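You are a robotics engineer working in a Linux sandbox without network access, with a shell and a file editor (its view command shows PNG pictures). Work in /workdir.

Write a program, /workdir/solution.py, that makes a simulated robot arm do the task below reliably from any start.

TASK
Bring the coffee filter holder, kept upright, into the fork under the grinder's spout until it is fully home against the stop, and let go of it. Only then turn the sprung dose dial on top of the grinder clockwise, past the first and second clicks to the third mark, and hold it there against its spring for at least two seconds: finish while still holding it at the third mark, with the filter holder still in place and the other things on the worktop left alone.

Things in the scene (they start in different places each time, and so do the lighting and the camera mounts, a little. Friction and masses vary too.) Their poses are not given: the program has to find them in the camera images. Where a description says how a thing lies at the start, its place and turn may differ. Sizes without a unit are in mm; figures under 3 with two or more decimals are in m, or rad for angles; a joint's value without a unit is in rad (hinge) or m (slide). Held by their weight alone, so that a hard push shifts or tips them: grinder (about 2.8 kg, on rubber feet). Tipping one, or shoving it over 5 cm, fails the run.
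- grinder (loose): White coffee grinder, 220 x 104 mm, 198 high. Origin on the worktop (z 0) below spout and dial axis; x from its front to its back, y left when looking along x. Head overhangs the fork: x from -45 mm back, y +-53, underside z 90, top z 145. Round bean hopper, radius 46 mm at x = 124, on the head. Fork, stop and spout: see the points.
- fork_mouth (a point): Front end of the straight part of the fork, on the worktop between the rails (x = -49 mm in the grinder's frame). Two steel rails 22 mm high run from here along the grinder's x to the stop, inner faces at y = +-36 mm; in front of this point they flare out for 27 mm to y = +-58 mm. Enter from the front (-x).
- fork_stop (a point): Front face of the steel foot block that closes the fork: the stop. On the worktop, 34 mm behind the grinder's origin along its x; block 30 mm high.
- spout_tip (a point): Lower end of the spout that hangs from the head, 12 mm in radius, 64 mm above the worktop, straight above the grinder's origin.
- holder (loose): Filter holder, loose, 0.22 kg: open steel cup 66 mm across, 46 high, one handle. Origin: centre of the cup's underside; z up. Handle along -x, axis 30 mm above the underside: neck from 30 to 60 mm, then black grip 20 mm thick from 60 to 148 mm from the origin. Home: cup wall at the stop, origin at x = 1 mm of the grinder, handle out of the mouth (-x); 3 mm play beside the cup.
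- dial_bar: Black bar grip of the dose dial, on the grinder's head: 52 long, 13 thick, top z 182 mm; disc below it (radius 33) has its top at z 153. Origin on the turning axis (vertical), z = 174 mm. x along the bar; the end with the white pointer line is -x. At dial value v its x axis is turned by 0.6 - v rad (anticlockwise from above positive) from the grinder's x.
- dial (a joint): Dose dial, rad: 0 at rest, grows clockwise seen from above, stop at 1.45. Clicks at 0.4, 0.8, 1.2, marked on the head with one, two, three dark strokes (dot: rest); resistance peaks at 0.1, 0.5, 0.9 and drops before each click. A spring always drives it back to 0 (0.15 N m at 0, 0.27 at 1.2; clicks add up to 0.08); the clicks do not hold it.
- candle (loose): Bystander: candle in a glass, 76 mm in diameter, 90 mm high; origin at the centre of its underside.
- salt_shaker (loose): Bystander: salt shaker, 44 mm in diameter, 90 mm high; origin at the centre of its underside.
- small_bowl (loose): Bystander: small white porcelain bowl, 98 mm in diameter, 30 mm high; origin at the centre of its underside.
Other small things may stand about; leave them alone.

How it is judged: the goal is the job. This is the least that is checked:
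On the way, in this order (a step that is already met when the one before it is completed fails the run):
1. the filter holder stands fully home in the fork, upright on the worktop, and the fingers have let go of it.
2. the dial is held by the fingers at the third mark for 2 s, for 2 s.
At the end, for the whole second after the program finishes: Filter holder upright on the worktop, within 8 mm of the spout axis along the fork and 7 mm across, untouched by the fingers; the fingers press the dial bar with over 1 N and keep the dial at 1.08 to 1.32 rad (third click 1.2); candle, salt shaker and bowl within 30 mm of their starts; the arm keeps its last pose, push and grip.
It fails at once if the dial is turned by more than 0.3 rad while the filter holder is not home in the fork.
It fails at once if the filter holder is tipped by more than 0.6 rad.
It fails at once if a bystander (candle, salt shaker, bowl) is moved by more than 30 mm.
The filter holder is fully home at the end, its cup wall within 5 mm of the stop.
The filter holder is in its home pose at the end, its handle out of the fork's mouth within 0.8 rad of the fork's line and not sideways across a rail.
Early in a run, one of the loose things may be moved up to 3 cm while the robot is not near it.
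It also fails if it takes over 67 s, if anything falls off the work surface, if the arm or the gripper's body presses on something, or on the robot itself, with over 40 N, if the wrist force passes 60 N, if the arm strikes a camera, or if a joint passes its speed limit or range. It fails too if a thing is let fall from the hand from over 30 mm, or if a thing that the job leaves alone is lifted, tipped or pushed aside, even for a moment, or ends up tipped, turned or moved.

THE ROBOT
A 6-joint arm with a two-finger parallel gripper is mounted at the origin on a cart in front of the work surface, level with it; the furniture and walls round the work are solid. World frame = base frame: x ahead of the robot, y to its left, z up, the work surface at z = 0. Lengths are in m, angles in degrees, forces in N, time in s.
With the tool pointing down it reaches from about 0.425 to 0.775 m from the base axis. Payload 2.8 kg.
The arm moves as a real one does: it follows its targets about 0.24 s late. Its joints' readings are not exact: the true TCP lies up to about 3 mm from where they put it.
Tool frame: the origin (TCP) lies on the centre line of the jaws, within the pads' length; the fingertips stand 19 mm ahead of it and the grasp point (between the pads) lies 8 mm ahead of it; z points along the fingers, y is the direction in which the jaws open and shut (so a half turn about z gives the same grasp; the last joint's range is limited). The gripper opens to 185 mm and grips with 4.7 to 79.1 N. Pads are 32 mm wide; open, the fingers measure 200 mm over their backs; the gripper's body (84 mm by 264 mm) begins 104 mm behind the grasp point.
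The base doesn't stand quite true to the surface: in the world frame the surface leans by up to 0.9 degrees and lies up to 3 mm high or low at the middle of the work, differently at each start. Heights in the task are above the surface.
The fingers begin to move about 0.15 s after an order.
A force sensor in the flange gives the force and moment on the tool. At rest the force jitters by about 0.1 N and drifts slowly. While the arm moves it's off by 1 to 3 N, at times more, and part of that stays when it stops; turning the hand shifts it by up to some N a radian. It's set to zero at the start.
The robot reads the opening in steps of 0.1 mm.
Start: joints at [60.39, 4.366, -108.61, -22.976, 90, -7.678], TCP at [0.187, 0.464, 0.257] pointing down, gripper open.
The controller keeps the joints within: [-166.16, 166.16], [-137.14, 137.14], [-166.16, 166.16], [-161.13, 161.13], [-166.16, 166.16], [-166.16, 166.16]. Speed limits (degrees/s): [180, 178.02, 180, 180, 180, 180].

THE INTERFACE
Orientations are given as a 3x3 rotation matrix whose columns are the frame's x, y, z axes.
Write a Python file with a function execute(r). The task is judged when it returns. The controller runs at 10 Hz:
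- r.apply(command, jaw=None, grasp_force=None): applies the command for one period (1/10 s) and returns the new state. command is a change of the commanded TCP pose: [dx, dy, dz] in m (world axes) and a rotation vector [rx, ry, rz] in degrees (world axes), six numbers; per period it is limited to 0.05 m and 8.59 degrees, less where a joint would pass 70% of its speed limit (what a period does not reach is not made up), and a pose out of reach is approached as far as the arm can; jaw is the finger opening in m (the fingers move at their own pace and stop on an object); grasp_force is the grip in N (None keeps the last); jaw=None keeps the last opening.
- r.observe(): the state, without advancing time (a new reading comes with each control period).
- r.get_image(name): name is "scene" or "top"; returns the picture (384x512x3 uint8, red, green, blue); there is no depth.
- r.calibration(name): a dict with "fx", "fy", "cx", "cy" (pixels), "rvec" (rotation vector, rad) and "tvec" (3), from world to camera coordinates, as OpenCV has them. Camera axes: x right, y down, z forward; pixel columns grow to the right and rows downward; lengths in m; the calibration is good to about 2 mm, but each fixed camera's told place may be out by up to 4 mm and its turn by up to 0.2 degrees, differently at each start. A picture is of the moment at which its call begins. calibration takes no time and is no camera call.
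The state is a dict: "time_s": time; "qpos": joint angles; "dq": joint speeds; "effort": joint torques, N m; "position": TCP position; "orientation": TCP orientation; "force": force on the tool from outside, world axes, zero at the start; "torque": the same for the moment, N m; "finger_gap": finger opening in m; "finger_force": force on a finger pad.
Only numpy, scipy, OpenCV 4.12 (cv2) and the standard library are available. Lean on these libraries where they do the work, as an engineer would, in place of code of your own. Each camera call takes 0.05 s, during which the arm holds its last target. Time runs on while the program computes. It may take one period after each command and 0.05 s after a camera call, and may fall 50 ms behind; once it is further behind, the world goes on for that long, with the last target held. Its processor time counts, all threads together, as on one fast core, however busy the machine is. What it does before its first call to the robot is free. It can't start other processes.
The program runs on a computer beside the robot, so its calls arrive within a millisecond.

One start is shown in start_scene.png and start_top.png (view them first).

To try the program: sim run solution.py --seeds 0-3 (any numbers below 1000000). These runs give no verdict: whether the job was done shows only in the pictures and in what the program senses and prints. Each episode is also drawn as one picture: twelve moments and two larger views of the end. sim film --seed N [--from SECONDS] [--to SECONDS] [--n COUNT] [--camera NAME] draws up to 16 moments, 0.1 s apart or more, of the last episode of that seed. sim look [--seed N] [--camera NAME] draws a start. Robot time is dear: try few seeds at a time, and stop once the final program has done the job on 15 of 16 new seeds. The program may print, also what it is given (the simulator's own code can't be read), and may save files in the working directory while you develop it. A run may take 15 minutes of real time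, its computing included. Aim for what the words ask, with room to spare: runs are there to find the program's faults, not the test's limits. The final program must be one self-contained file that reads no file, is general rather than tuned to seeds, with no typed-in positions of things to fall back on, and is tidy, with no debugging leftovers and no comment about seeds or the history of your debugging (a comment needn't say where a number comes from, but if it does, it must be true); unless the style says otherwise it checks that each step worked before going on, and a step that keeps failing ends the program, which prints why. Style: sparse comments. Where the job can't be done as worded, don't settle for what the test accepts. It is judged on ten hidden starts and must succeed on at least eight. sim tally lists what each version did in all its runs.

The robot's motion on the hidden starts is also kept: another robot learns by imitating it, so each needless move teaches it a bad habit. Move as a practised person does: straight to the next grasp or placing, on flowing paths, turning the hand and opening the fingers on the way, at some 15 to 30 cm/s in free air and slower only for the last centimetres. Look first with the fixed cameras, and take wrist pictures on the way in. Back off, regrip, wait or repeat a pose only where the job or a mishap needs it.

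View /workdir/start_scene.png

View /workdir/start_top.png

```bash
cd /workdir; ls -la; sim --help; sim run --help; sim look --help; sim film --help; nproc; python3 -V
```

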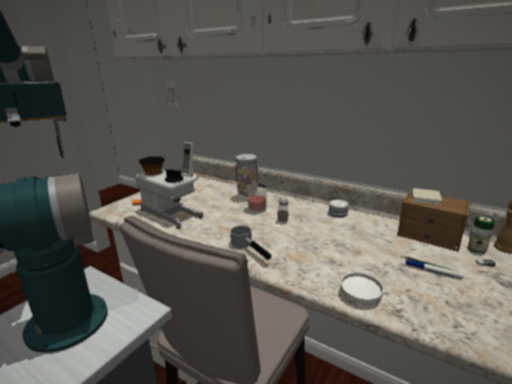

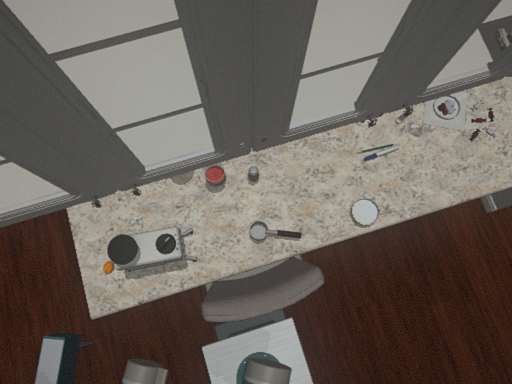

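```text
total 584
drwxr-xr-x  3 agent agent   4096 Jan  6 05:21 .
drwxr-xr-x 23 root  root    4096 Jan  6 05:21 ..
drwxr-xr-x  2 agent agent   4096 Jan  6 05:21 pics
-rw-r--r--  1 agent agent 238051 Jan  1  1970 start_scene.png
-rw-r--r--  1 agent agent 342259 Jan  1  1970 start_top.png
usage: sim [-h] {run,look,film,tally} ...

positional arguments:
  {run,look,film,tally}

options:
  -h, --help            show this help message and exit
usage: sim run [-h] [--seeds SEEDS] [--film] program

positional arguments:
  program

options:
  -h, --help     show this help message and exit
  --seeds SEEDS
  --film
usage: sim look [-h] [--seed SEED] [--camera CAMERA]

options:
  -h, --help       show this help message and exit
  --seed SEED
  --camera CAMERA
usage: sim film [-h] [--seed SEED] [--from START] [--to STOP] [--n N]
                [--camera CAMERA]

options:
  -h, --help       show this help message and exit
  --seed SEED
  --from START
  --to STOP
  --n N
  --camera CAMERA
4
Python 3.13.15
```

```bash
cd /workdir; mkdir -p data; cat > grab.py <<'E'
import numpy as np, cv2, pickle, time, os
def execute(r):
    s=r.observe()
    d={'state':s}
    for n in ('scene','top'):
        d[n]=r.get_image(n); d[n+'_cal']=r.calibration(n)
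        print(n,d[n+'_cal'])
    d['scene2']=r.get_image('scene'); d['top2']=r.get_image('top')
    print(s)
    k=len(os.listdir('/workdir/data'))
    pickle.dump(d,open('/workdir/data/g%d_%d.pkl'%(time.time(),os.getpid()),'wb'))
E
time sim run grab.py --seeds 0-3; ls data pics; sim look --seed 5; sim tally
```

```text
seed 0: ran (1.5 s)
  peaks (forces smoothed over 0.04 s; joint_speed as a share of its limit): {'wrist_N': 0.02, 'joint_speed': 0.0}
  printed:
    scene {'fx': 316.0638051512192, 'fy': 316.0638051512192, 'cx': 256.35670945294066, 'cy': 189.8005188050926, 'rvec': array([ 1.7616606 , -1.01986486,  0.62298406]), 'tvec': array([-0.41302783,  0.28497945,  0.68076656])}
    top {'fx': 430.2170223849351, 'fy': 430.2170223849351, 'cx': 254.77333752341505, 'cy': 196.36598654858602, 'rvec': array([ 1.78755723, -2.40858751,  0.25094635]), 'tvec': array([0.05193938, 0.60289875, 1.39081121])}
    {'time_s': 0.0, 'qpos': array([  60.38966532,    4.39746431, -108.65864555,  -22.94538096,
             90.0002555 ,   -7.67816221]), 'dq': array([ 0.03543731, -0.02215094, -0.07345278, -0.02459331, -0.06010838,
           -0.00640647]), 'effort': array([-2.85452004e-03, -2.77593764e+01,  1.80347834e+01, -5.45372669e+00,
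           -1.39298349e-02,  2.47443361e-02]), 'position': array([0.18651613, 0.46342841, 0.25671077]), 'orientation': array([[ 3.73507804e-01,  9.27626542e-01, -9.58763591e-04],
           [ 9.27625061e-01, -3.73508943e-01, -1.67799533e-03],
           [-1.91465978e-03, -2.62628782e-04, -9.99998133e-01]]), 'force': array([0., 0., 0.]), 'torque': array([-8.27414930e-05, -1.16419924e-03,  7.04236228e-04]), 'finger_force': 0.0, 'finger_gap': 0.18454600000000002}
seed 1: ran (1.5 s)
  peaks (forces smoothed over 0.04 s; joint_speed as a share of its limit): {'wrist_N': 0.02, 'joint_speed': 0.0}
  printed:
    scene {'fx': 316.0638051512192, 'fy': 316.0638051512192, 'cx': 256.35670945294066, 'cy': 189.8005188050926, 'rvec': array([ 1.79028728, -1.00597657,  0.63743776]), 'tvec': array([-0.41486798,  0.29040858,  0.66203146])}
    top {'fx': 430.2170223849351, 'fy': 430.2170223849351, 'cx': 254.77333752341505, 'cy': 196.36598654858602, 'rvec': array([ 2.14964314, -2.17650665,  0.25953248]), 'tvec': array([-0.13729236,  0.56347346,  1.40225368])}
    {'time_s': 0.0, 'qpos': array([  60.39037205,    4.39739496, -108.65911461,  -22.94581533,
             90.00049663,   -7.67750215]), 'dq': array([-0.02646145,  0.0169488 , -0.02807212,  0.05026634,  0.09088698,
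            0.0516702 ]), 'effort': array([ -0.19643538, -20.29226986,  18.16021407,  -5.46489673,
             0.04377156,   0.05767605]), 'position': array([0.18650895, 0.46343035, 0.25670915]), 'orientation': array([[ 3.73507050e-01,  9.27626842e-01, -9.62102847e-04],
           [ 9.27625367e-01, -3.73508194e-01, -1.67540193e-03],
           [-1.91350109e-03, -2.66696576e-04, -9.99998134e-01]]), 'force': array([0., 0., 0.]), 'torque': array([0.01349373, 0.0089953 , 0.00508459]), 'finger_force': 0.0, 'finger_gap': 0.18454600000000002}
seed 2: ran (1.5 s)
  peaks (forces smoothed over 0.04 s; joint_speed as a share of its limit): {'wrist_N': 0.15, 'joint_speed': 0.0}
  printed:
    scene {'fx': 316.0638051512192, 'fy': 316.0638051512192, 'cx': 256.35670945294066, 'cy': 189.8005188050926, 'rvec': array([ 1.78479264, -0.99789816,  0.646188  ]), 'tvec': array([-0.4250053 ,  0.26921806,  0.68740238])}
    top {'fx': 430.2170223849351, 'fy': 430.2170223849351, 'cx': 254.77333752341505, 'cy': 196.36598654858602, 'rvec': array([ 1.75086531, -2.43141322,  0.23690463]), 'tvec': array([0.0522779 , 0.58891694, 1.41492716])}
    {'time_s': 0.0, 'qpos': array([  60.39013875,    4.39799463, -108.65835699,  -22.94529529,
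             90.00000613,   -7.67728766]), 'dq': array([-0.02151806, -0.02716101,  0.03695634,  0.05856001,  0.0561534 ,
           -0.06314457]), 'effort': array([ 4.75596217e-02, -2.07686841e+01,  2.36778510e+01, -5.45139926e+00,
           -5.86640287e-03, -4.46621183e-02]), 'position': array([0.18651398, 0.46343061, 0.25670822]), 'orientation': array([[ 3.73514293e-01,  9.27623930e-01, -9.57789296e-04],
           [ 9.27622436e-01, -3.73515431e-01, -1.68512194e-03],
           [-1.92090852e-03, -2.59049709e-04, -9.99998122e-01]]), 'force': array([0., 0., 0.]), 'torque': array([-0.00020714,  0.00196034,  0.00147828]), 'finger_force': 0.0, 'finger_gap': 0.18454600000000002}
seed 3: ran (1.5 s)
  peaks (forces smoothed over 0.04 s; joint_speed as a share of its limit): {'wrist_N': 0.02, 'joint_speed': 0.0}
  printed:
    scene {'fx': 316.0638051512192, 'fy': 316.0638051512192, 'cx': 256.35670945294066, 'cy': 189.8005188050926, 'rvec': array([ 1.7973201 , -0.9454612 ,  0.66498778]), 'tvec': array([-0.41555153,  0.26327824,  0.67830194])}
    top {'fx': 430.2170223849351, 'fy': 430.2170223849351, 'cx': 254.77333752341505, 'cy': 196.36598654858602, 'rvec': array([ 2.12875636, -2.14535967,  0.27583663]), 'tvec': array([-0.13154034,  0.57321355,  1.40427381])}
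    {'time_s': 0.0, 'qpos': array([  60.38927339,    4.39781119, -108.65899715,  -22.94545299,
             90.00019446,   -7.67765669]), 'dq': array([-0.02994044,  0.03706967,  0.01964464,  0.03863474, -0.01858985,
           -0.03333303]), 'effort': array([ 2.81012958e-01, -2.81183779e+01,  1.79879391e+01, -5.37839416e+00,
            4.81565772e-02, -8.59614981e-03]), 'position': array([0.18651856, 0.46342527, 0.25670517]), 'orientation': array([[ 3.73522324e-01,  9.27620691e-01, -9.63251132e-04],
           [ 9.27619192e-01, -3.73523473e-01, -1.68802067e-03],
           [-1.92563981e-03, -2.63016833e-04, -9.99998111e-01]]), 'force': array([0., 0., 0.]), 'torque': array([-0.01062287,  0.00166383,  0.00809808]), 'finger_force': 0.0, 'finger_gap': 0.18454600000000002}
4 run
data:
g1799212931_877.pkl
g1799212931_878.pkl
g1799212931_879.pkl
g1799212931_880.pkl

pics:
picture: /workdir/pics/look_1.png
version 1, grab.py: 4 runs, on seeds 0-3; peak wrist force 0 N, highest fall 0 mm, largest shift of a thing to be left alone 0 mm
The program as it stands hasn't run.

real	0m6.354s
user	0m0.025s
sys	0m0.000s
```

```bash
cd /workdir; sim run grab.py --seeds 4-19 > grab.log; grep -c ran grab.log; cat > mk.py <<'E'
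import pickle,glob,re,numpy as np,cv2,os
fs=sorted(glob.glob('data/g*.pkl'),key=lambda f:int(f.split('_')[1][:-4]))
os.makedirs('ds',exist_ok=True)
for i,f in enumerate(fs):
    d=pickle.load(open(f,'rb')); pickle.dump(d,open('ds/%d.pkl'%i,'wb'))
    for n in('scene','top'):
        c=d[n+'_cal'];R=cv2.Rodrigues(c['rvec'])[0]
        print(i,n,np.round(-R.T@c['tvec'],3),c['rvec'].round(4),np.abs(d[n].astype(int)-d[n+'2']).mean().round(2),end=' ')
    print()
for n in('scene','top'):
  for k in range(0,len(fs),12):
    ims=[pickle.load(open('ds/%d.pkl'%i,'rb'))[n] for i in range(k,min(k+12,len(fs)))]
    while len(ims)%3: ims.append(ims[0]*0)
    cv2.imwrite('pics/all_%s_%d.png'%(n,k),np.vstack([np.hstack(ims[j:j+3]) for j in range(0,len(ims),3)])[...,::-1])
E
python3 mk.py; grep -E "seed|top" grab.log | cut -c1-170 | head -12
```

View /workdir/pics/all_top_0.png

View /workdir/pics/all_scene_0.png

```text
16
0 scene [-0.213 -0.634  0.518] [ 1.7617 -1.0199  0.623 ] 0.69 0 top [ 0.296 -0.045  1.487] [ 1.7876 -2.4086  0.2509] 3.07 
1 scene [-0.216 -0.623  0.517] [ 1.7973 -0.9455  0.665 ] 0.71 1 top [ 0.275 -0.058  1.496] [ 2.1288 -2.1454  0.2758] 2.98 
2 scene [-0.191 -0.612  0.533] [ 1.7903 -1.006   0.6374] 0.69 2 top [ 0.316 -0.043  1.484] [ 2.1496 -2.1765  0.2595] 3.01 
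3 scene [-0.218 -0.637  0.522] [ 1.7848 -0.9979  0.6462] 0.7 3 top [ 0.278 -0.066  1.507] [ 1.7509 -2.4314  0.2369] 3.12 
4 scene [-0.197 -0.608  0.554] [ 1.817  -1.0209  0.6425] 0.69 4 top [ 0.312 -0.042  1.483] [ 1.7227 -2.468   0.2617] 3.1 
5 scene [-0.207 -0.61   0.514] [ 1.7395 -1.0069  0.6507] 0.67 5 top [ 0.274 -0.064  1.508] [ 1.7571 -2.4206  0.2502] 3.16 
6 scene [-0.19  -0.605  0.554] [ 1.7809 -1.028   0.6268] 0.68 6 top [ 0.298 -0.068  1.512] [ 1.8584 -2.3781  0.2354] 3.17 
7 scene [-0.23  -0.631  0.507] [ 1.7268 -1.0093  0.6655] 0.67 7 top [ 0.289 -0.052  1.477] [ 1.5713 -2.5609  0.2522] 3.33 
8 scene [-0.226 -0.611  0.545] [ 1.7815 -1.0038  0.6802] 0.68 8 top [ 0.28  -0.036  1.498] [ 1.704  -2.4689  0.2737] 3.11 
9 scene [-0.21  -0.596  0.53 ] [ 1.7693 -1.027   0.6652] 0.67 9 top [ 0.285 -0.043  1.505] [ 1.8939 -2.3339  0.2575] 3.09 
10 scene [-0.221 -0.613  0.525] [ 1.7861 -0.9973  0.6745] 0.68 10 top [ 0.301 -0.056  1.515] [ 1.6542 -2.5184  0.2454] 2.91 
11 scene [-0.228 -0.604  0.536] [ 1.8097 -0.977   0.6657] 0.72 11 top [ 0.267 -0.039  1.473] [ 1.8326 -2.3603  0.287 ] 3.1 
12 scene [-0.202 -0.612  0.533] [ 1.8077 -0.9875  0.6523] 0.71 12 top [ 0.264 -0.042  1.508] [ 1.8117 -2.3892  0.2799] 3.09 
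13 scene [-0.203 -0.615  0.527] [ 1.8011 -1.0008  0.6557] 0.71 13 top [ 0.31  -0.066  1.488] [ 2.1323 -2.1636  0.237 ] 2.85 
14 scene [-0.21  -0.613  0.516] [ 1.7596 -0.988   0.6673] 0.69 14 top [ 0.263 -0.043  1.475] [ 1.806  -2.3738  0.2834] 3.02 
15 scene [-0.232 -0.623  0.508] [ 1.7606 -1.0017  0.6765] 0.7 15 top [ 0.272 -0.077  1.474] [ 1.8472 -2.3465  0.2424] 2.85 
16 scene [-0.216 -0.633  0.546] [ 1.8032 -0.9788  0.6433] 0.7 16 top [ 0.276 -0.041  1.511] [ 1.8288 -2.3892  0.2616] 3.1 
17 scene [-0.208 -0.631  0.517] [ 1.7704 -0.9946  0.6288] 0.69 17 top [ 0.29  -0.055  1.477] [ 2.1291 -2.1605  0.264 ] 2.98 
18 scene [-0.213 -0.619  0.532] [ 1.7672 -0.9867  0.6459] 0.68 18 top [ 0.248 -0.061  1.503] [ 1.8603 -2.3282  0.2602] 3.12 
19 scene [-0.213 -0.641  0.526] [ 1.784  -0.9567  0.6381] 0.72 19 top [ 0.264 -0.067  1.505] [ 1.7823 -2.3935  0.256 ] 3.05 
seed 4: ran (1.5 s)
    top {'fx': 430.2170223849351, 'fy': 430.2170223849351, 'cx': 254.77333752341505, 'cy': 196.36598654858602, 'rvec': array([ 1.72274091, -2.46802338,  0.26166874]), 'tv
seed 5: ran (1.5 s)
    top {'fx': 430.2170223849351, 'fy': 430.2170223849351, 'cx': 254.77333752341505, 'cy': 196.36598654858602, 'rvec': array([ 1.7571043 , -2.42061554,  0.25024014]), 'tv
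seed 6: ran (1.5 s)
    top {'fx': 430.2170223849351, 'fy': 430.2170223849351, 'cx': 254.77333752341505, 'cy': 196.36598654858602, 'rvec': array([ 1.85838662, -2.37812824,  0.23538582]), 'tv
seed 7: ran (1.5 s)
    top {'fx': 430.2170223849351, 'fy': 430.2170223849351, 'cx': 254.77333752341505, 'cy': 196.36598654858602, 'rvec': array([ 1.57129391, -2.56085376,  0.25223191]), 'tv
seed 8: ran (1.5 s)
    top {'fx': 430.2170223849351, 'fy': 430.2170223849351, 'cx': 254.77333752341505, 'cy': 196.36598654858602, 'rvec': array([ 1.70397539, -2.46889693,  0.27372035]), 'tv
seed 9: ran (1.5 s)
    top {'fx': 430.2170223849351, 'fy': 430.2170223849351, 'cx': 254.77333752341505, 'cy': 196.36598654858602, 'rvec': array([ 1.89385607, -2.33391711,  0.2574917 ]), 'tv
```

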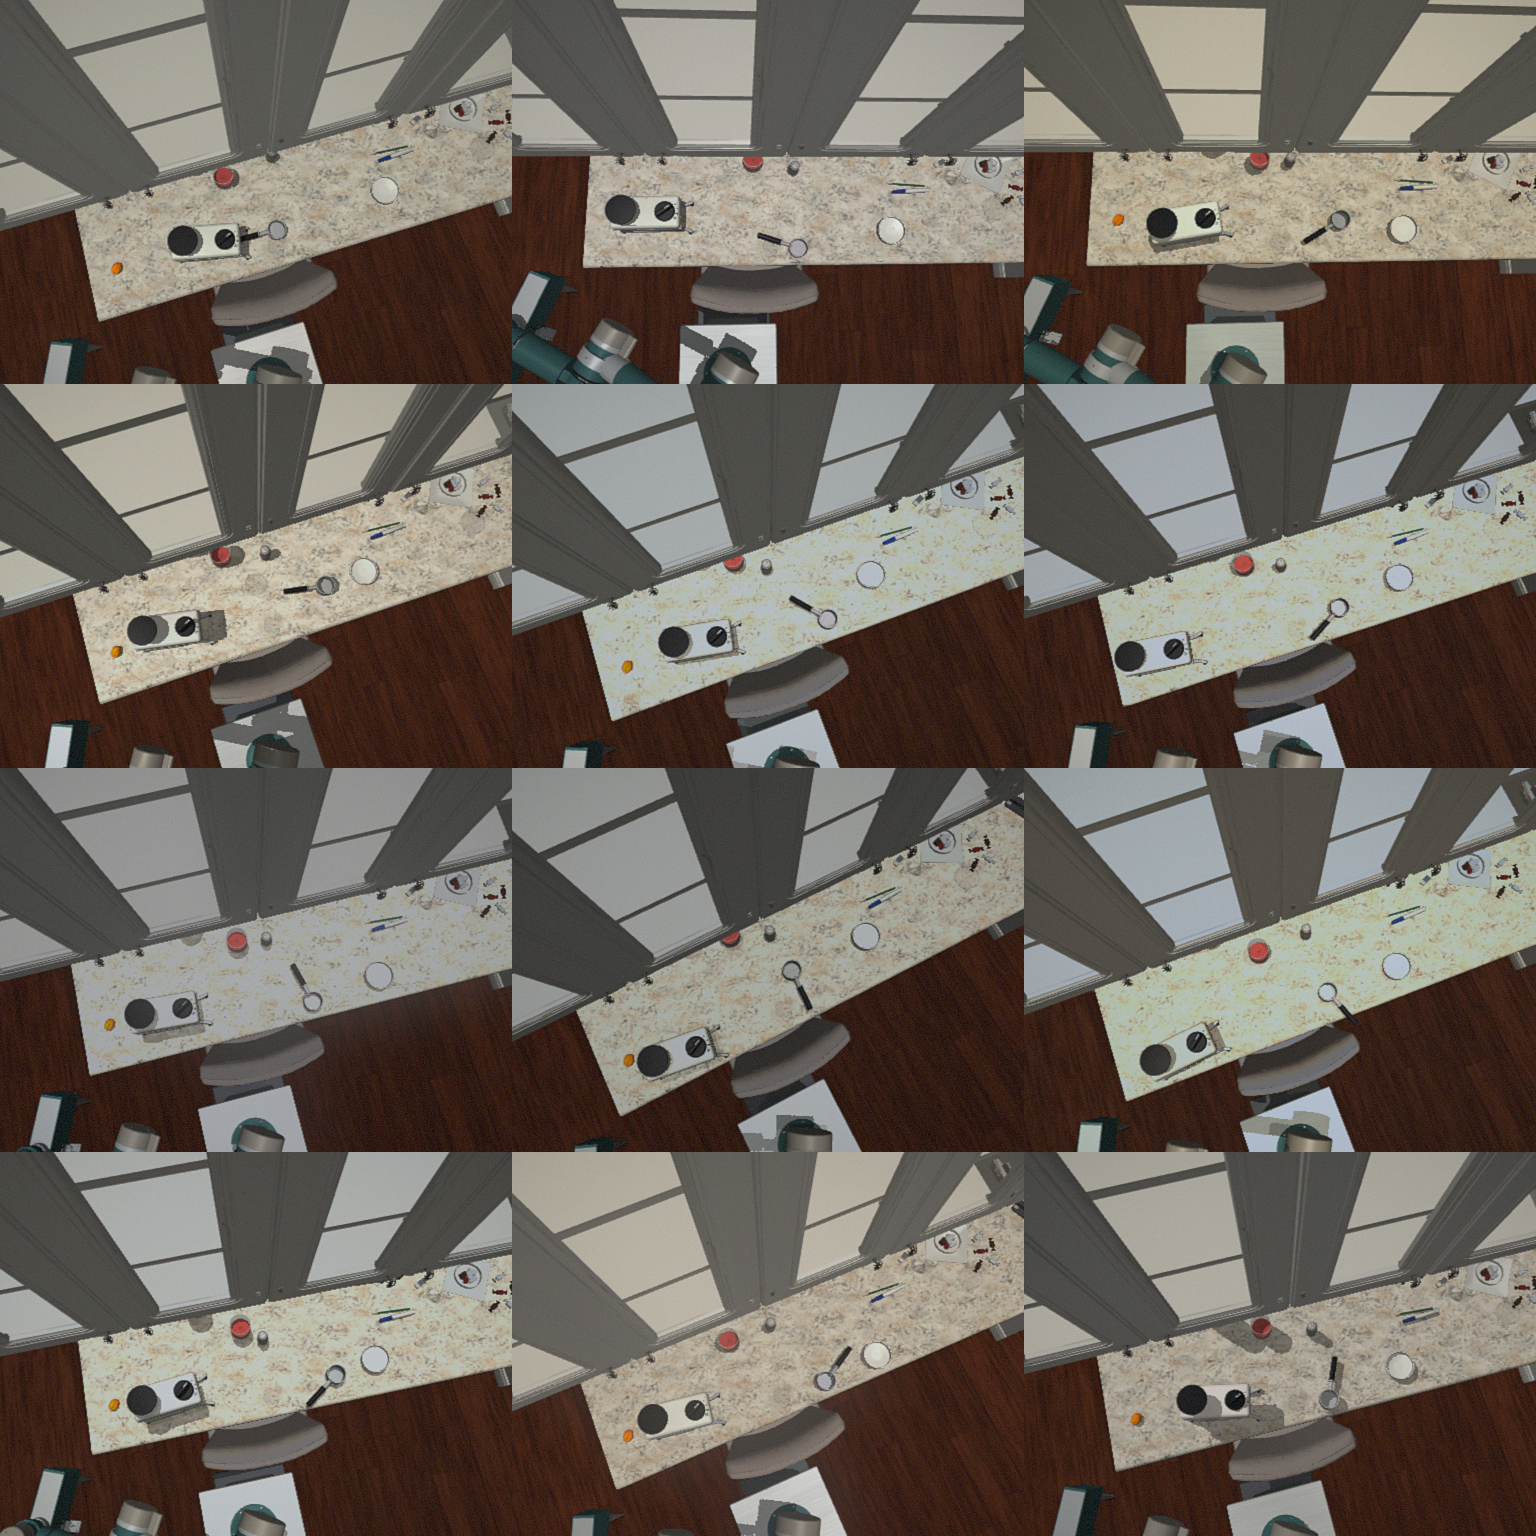

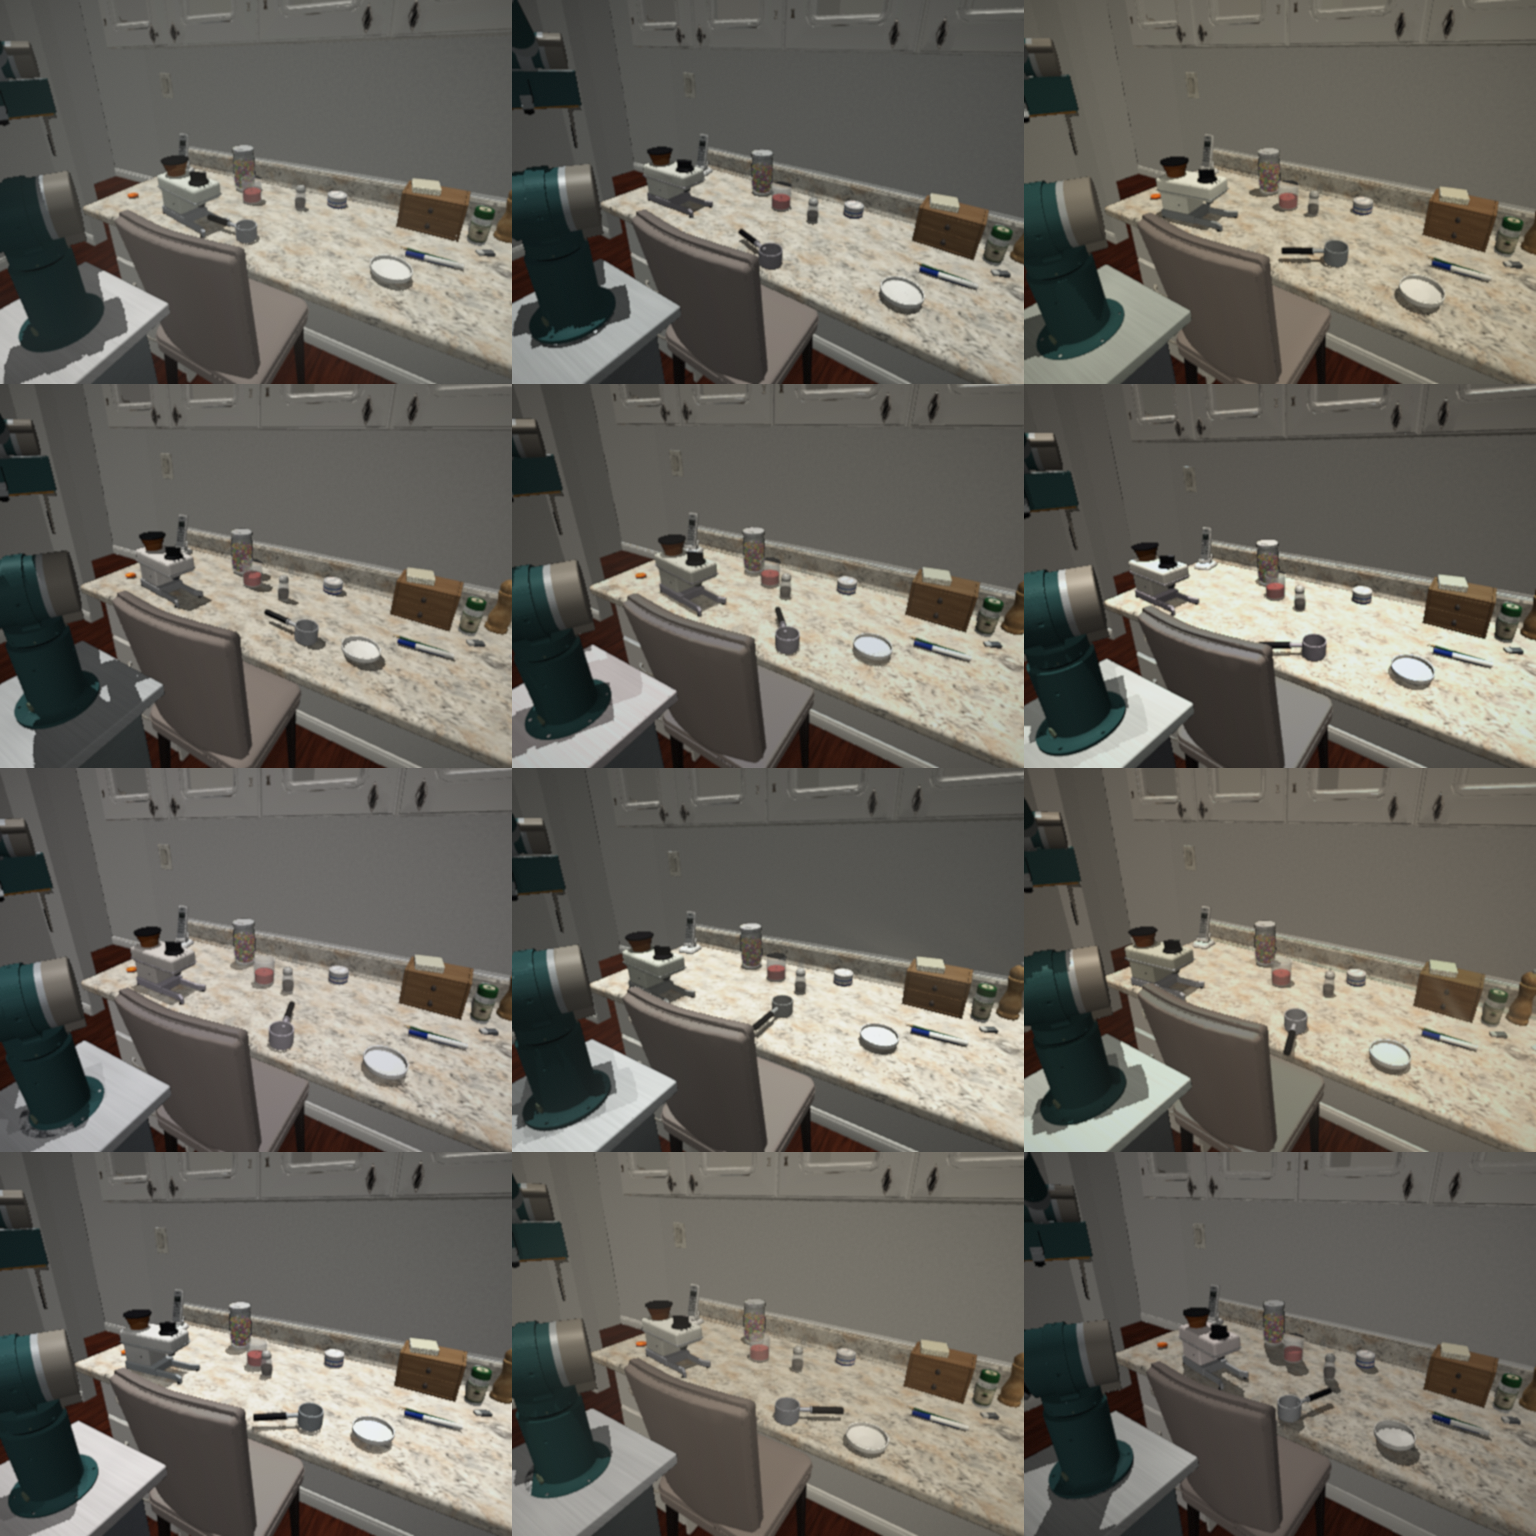

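```bash
cd /workdir; cat > z.py <<'E'
import pickle,numpy as np,cv2,sys
def proj(c,P):
    R=cv2.Rodrigues(c['rvec'])[0];q=np.atleast_2d(P)@R.T+c['tvec']
    return np.c_[c['fx']*q[:,0]/q[:,2]+c['cx'],c['fy']*q[:,1]/q[:,2]+c['cy']]
def rect(im,c,z,x0,x1,y0,y1,res):
    xs=np.arange(x1,x0,-res);ys=np.arange(y1,y0,-res)
    X,Y=np.meshgrid(xs,ys,indexing='ij')
    uv=proj(c,np.c_[X.ravel(),Y.ravel(),np.full(X.size,z)]).astype(np.float32).reshape(*X.shape,2)
    return cv2.remap(im,uv[...,0],uv[...,1],cv2.INTER_CUBIC)
if __name__=='__main__':
  ims=[]
  for i in range(20):
    d=pickle.load(open('ds/%d.pkl'%i,'rb'))
    im=rect(d['top'],d['top_cal'],0.03,0.35,0.8,-0.45,0.6,0.002)
    for x in np.arange(0.4,0.8,0.1): cv2.line(im,(0,int((0.8-x)/0.002)),(10,int((0.8-x)/0.002)),(255,0,0))
    for y in np.arange(-0.4,0.6,0.1): cv2.line(im,(int((0.6-y)/0.002),0),(int((0.6-y)/0.002),10 if abs(y)>.01 else 25),(255,0,0))
    ims.append(im)
  ims.append(im*0)
  cv2.imwrite('pics/rect.png',np.vstack([np.hstack(ims[j:j+3]) for j in range(0,21,3)])[...,::-1])
  t=[];s=[]
  for i in (0,1,2,4):
    d=pickle.load(open('ds/%d.pkl'%i,'rb'))
    t.append(np.hstack([cv2.resize(d['top'][180:280,90:310],None,fx=4,fy=4,interpolation=cv2.INTER_CUBIC),cv2.resize(d['scene'][145:245,110:290],None,fx=4,fy=4,interpolation=cv2.INTER_CUBIC)]))
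  cv2.imwrite('pics/zoom.png',np.vstack(t)[...,::-1])
E
python3 z.py
```

View /workdir/pics/rect.png

View /workdir/pics/zoom.png

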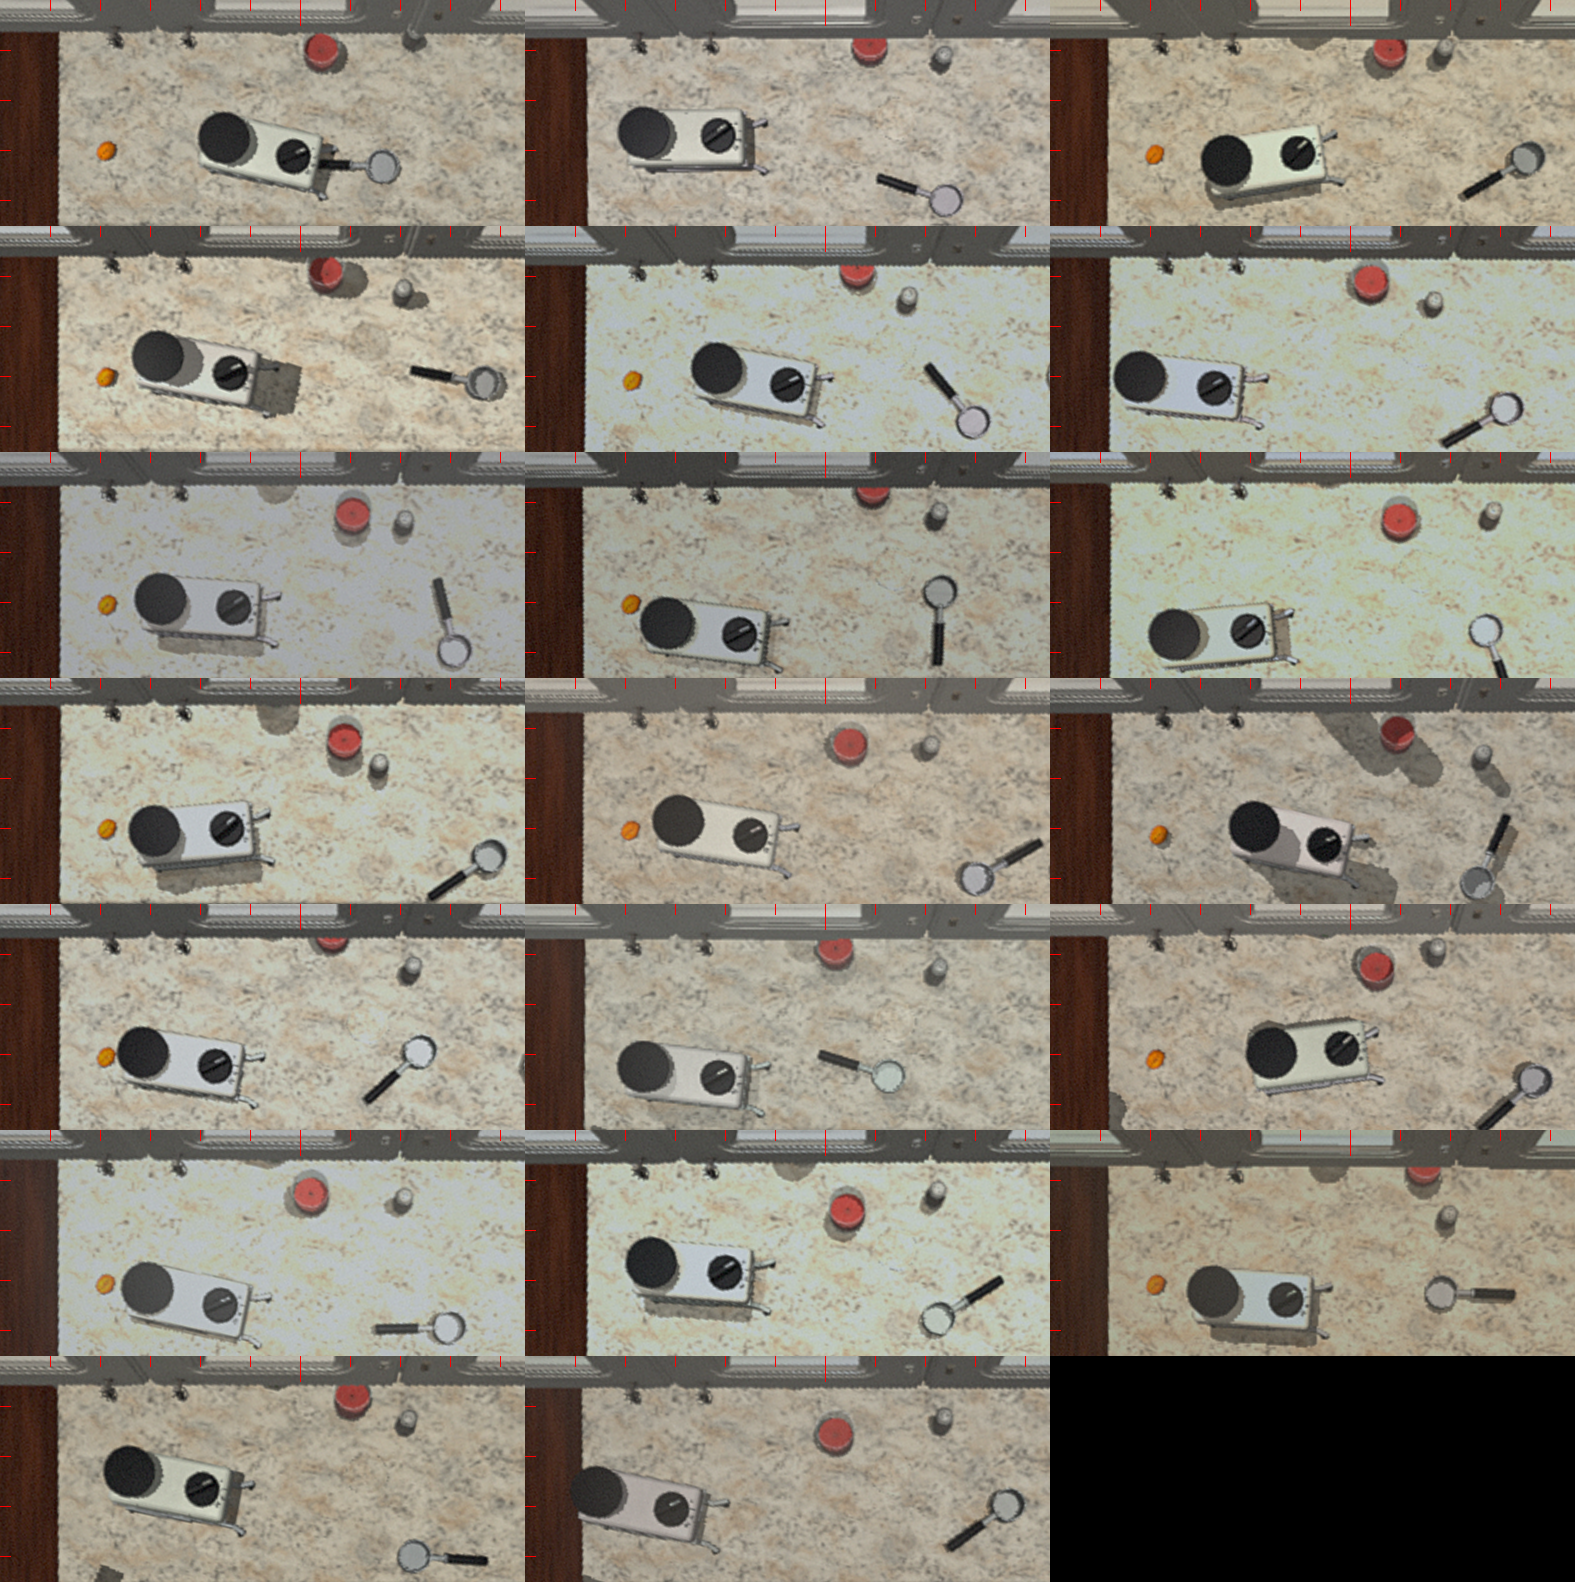

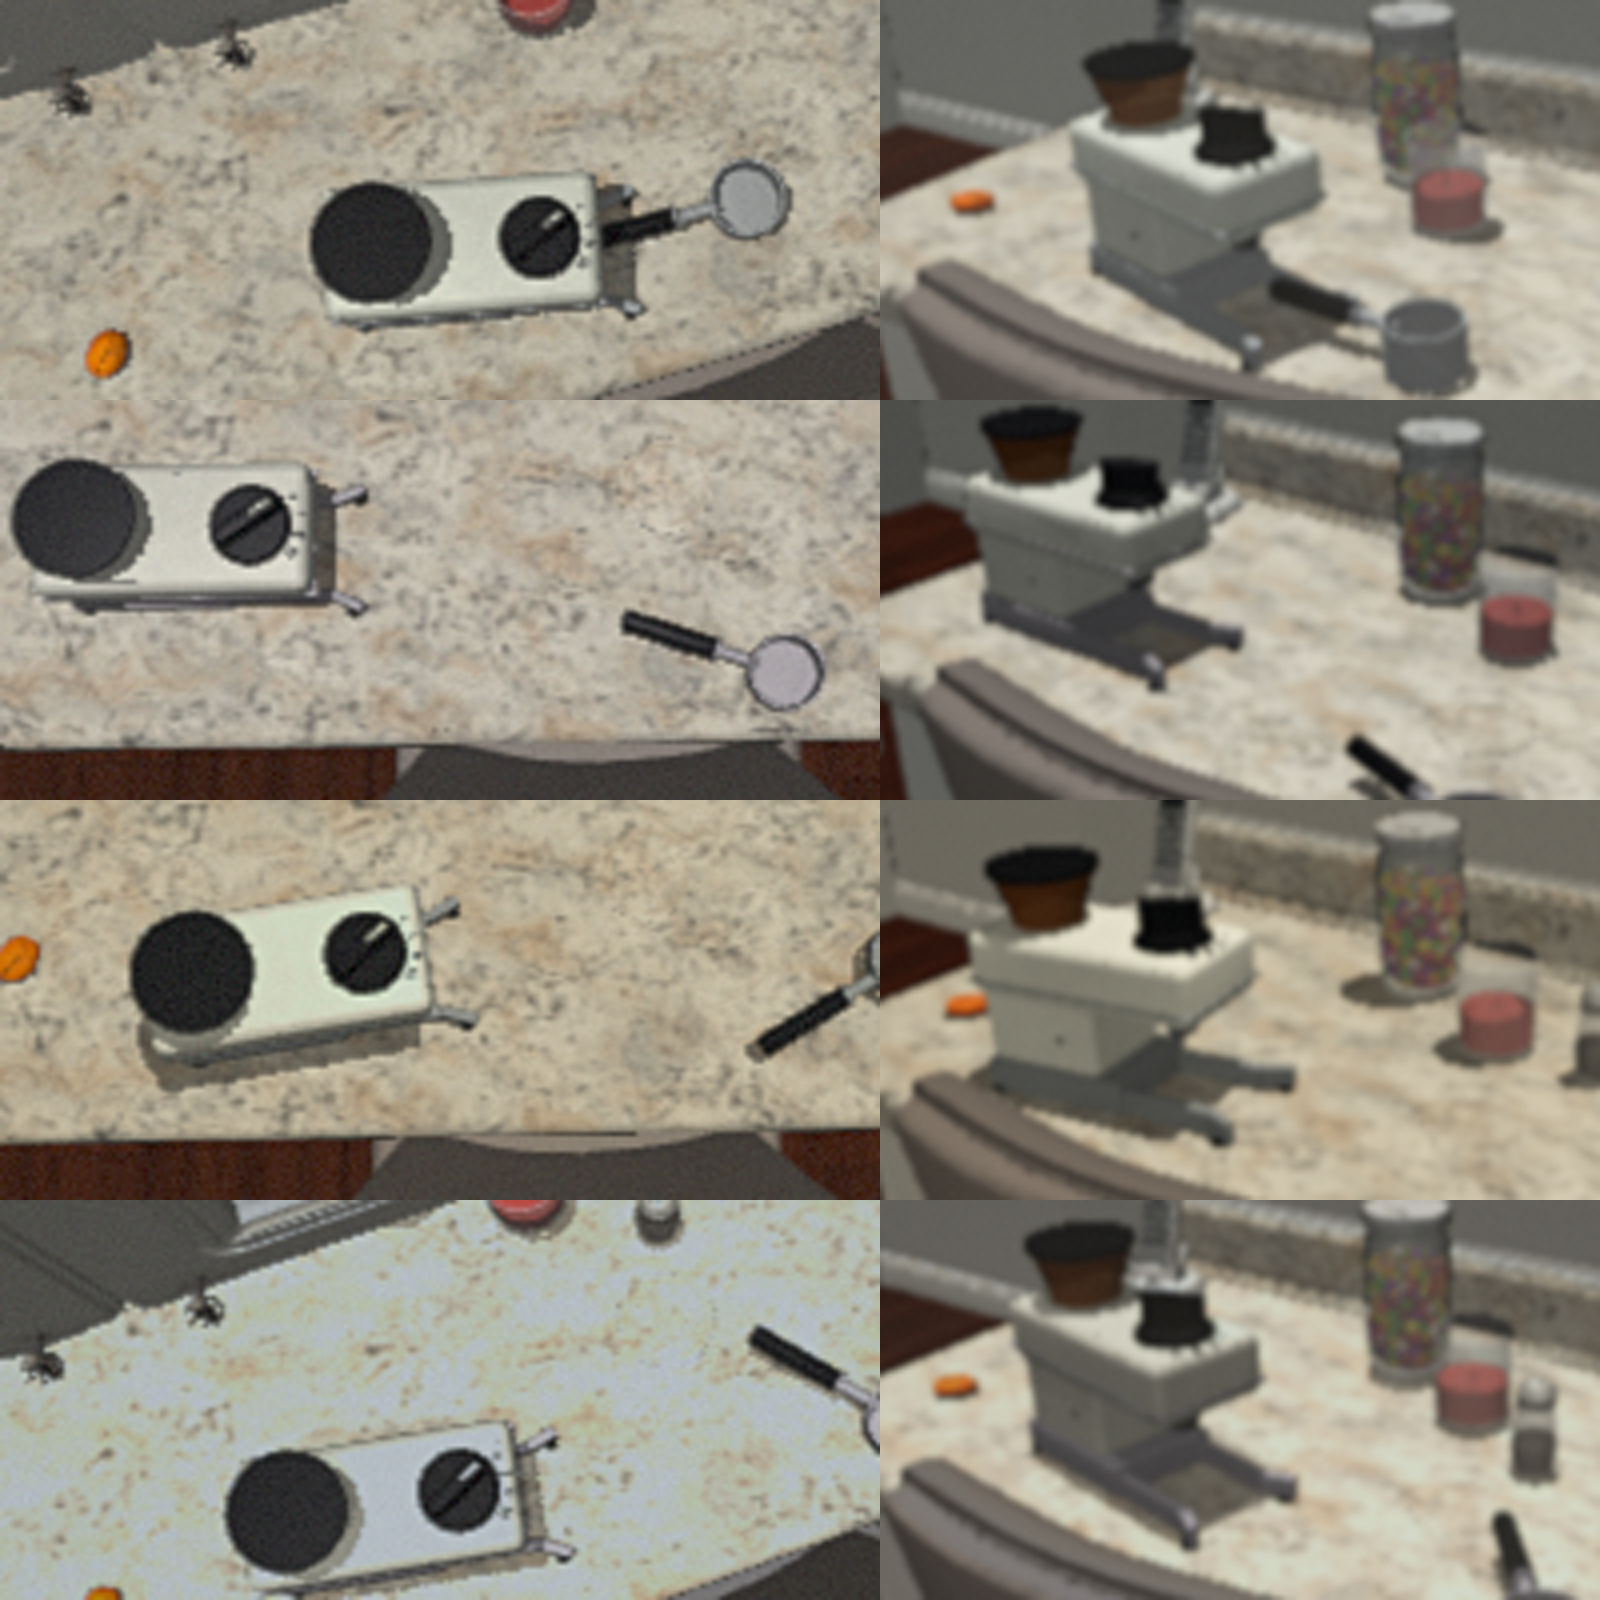

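```bash
cd /workdir; cat > z2.py <<'E'
import pickle,numpy as np,cv2
d=pickle.load(open('ds/1.pkl','rb'))
for n in('scene','top'):
    im=(d[n].astype(float)+d[n+'2'])/2
    im=np.clip(255*(im/255)**0.7,0,255).astype(np.uint8)
    im=cv2.resize(im,None,fx=3,fy=3,interpolation=cv2.INTER_CUBIC)
    cv2.imwrite('pics/b_%s.png'%n,im[...,::-1])
E
python3 z2.py
```

View /workdir/pics/b_scene.png

View /workdir/pics/b_top.png

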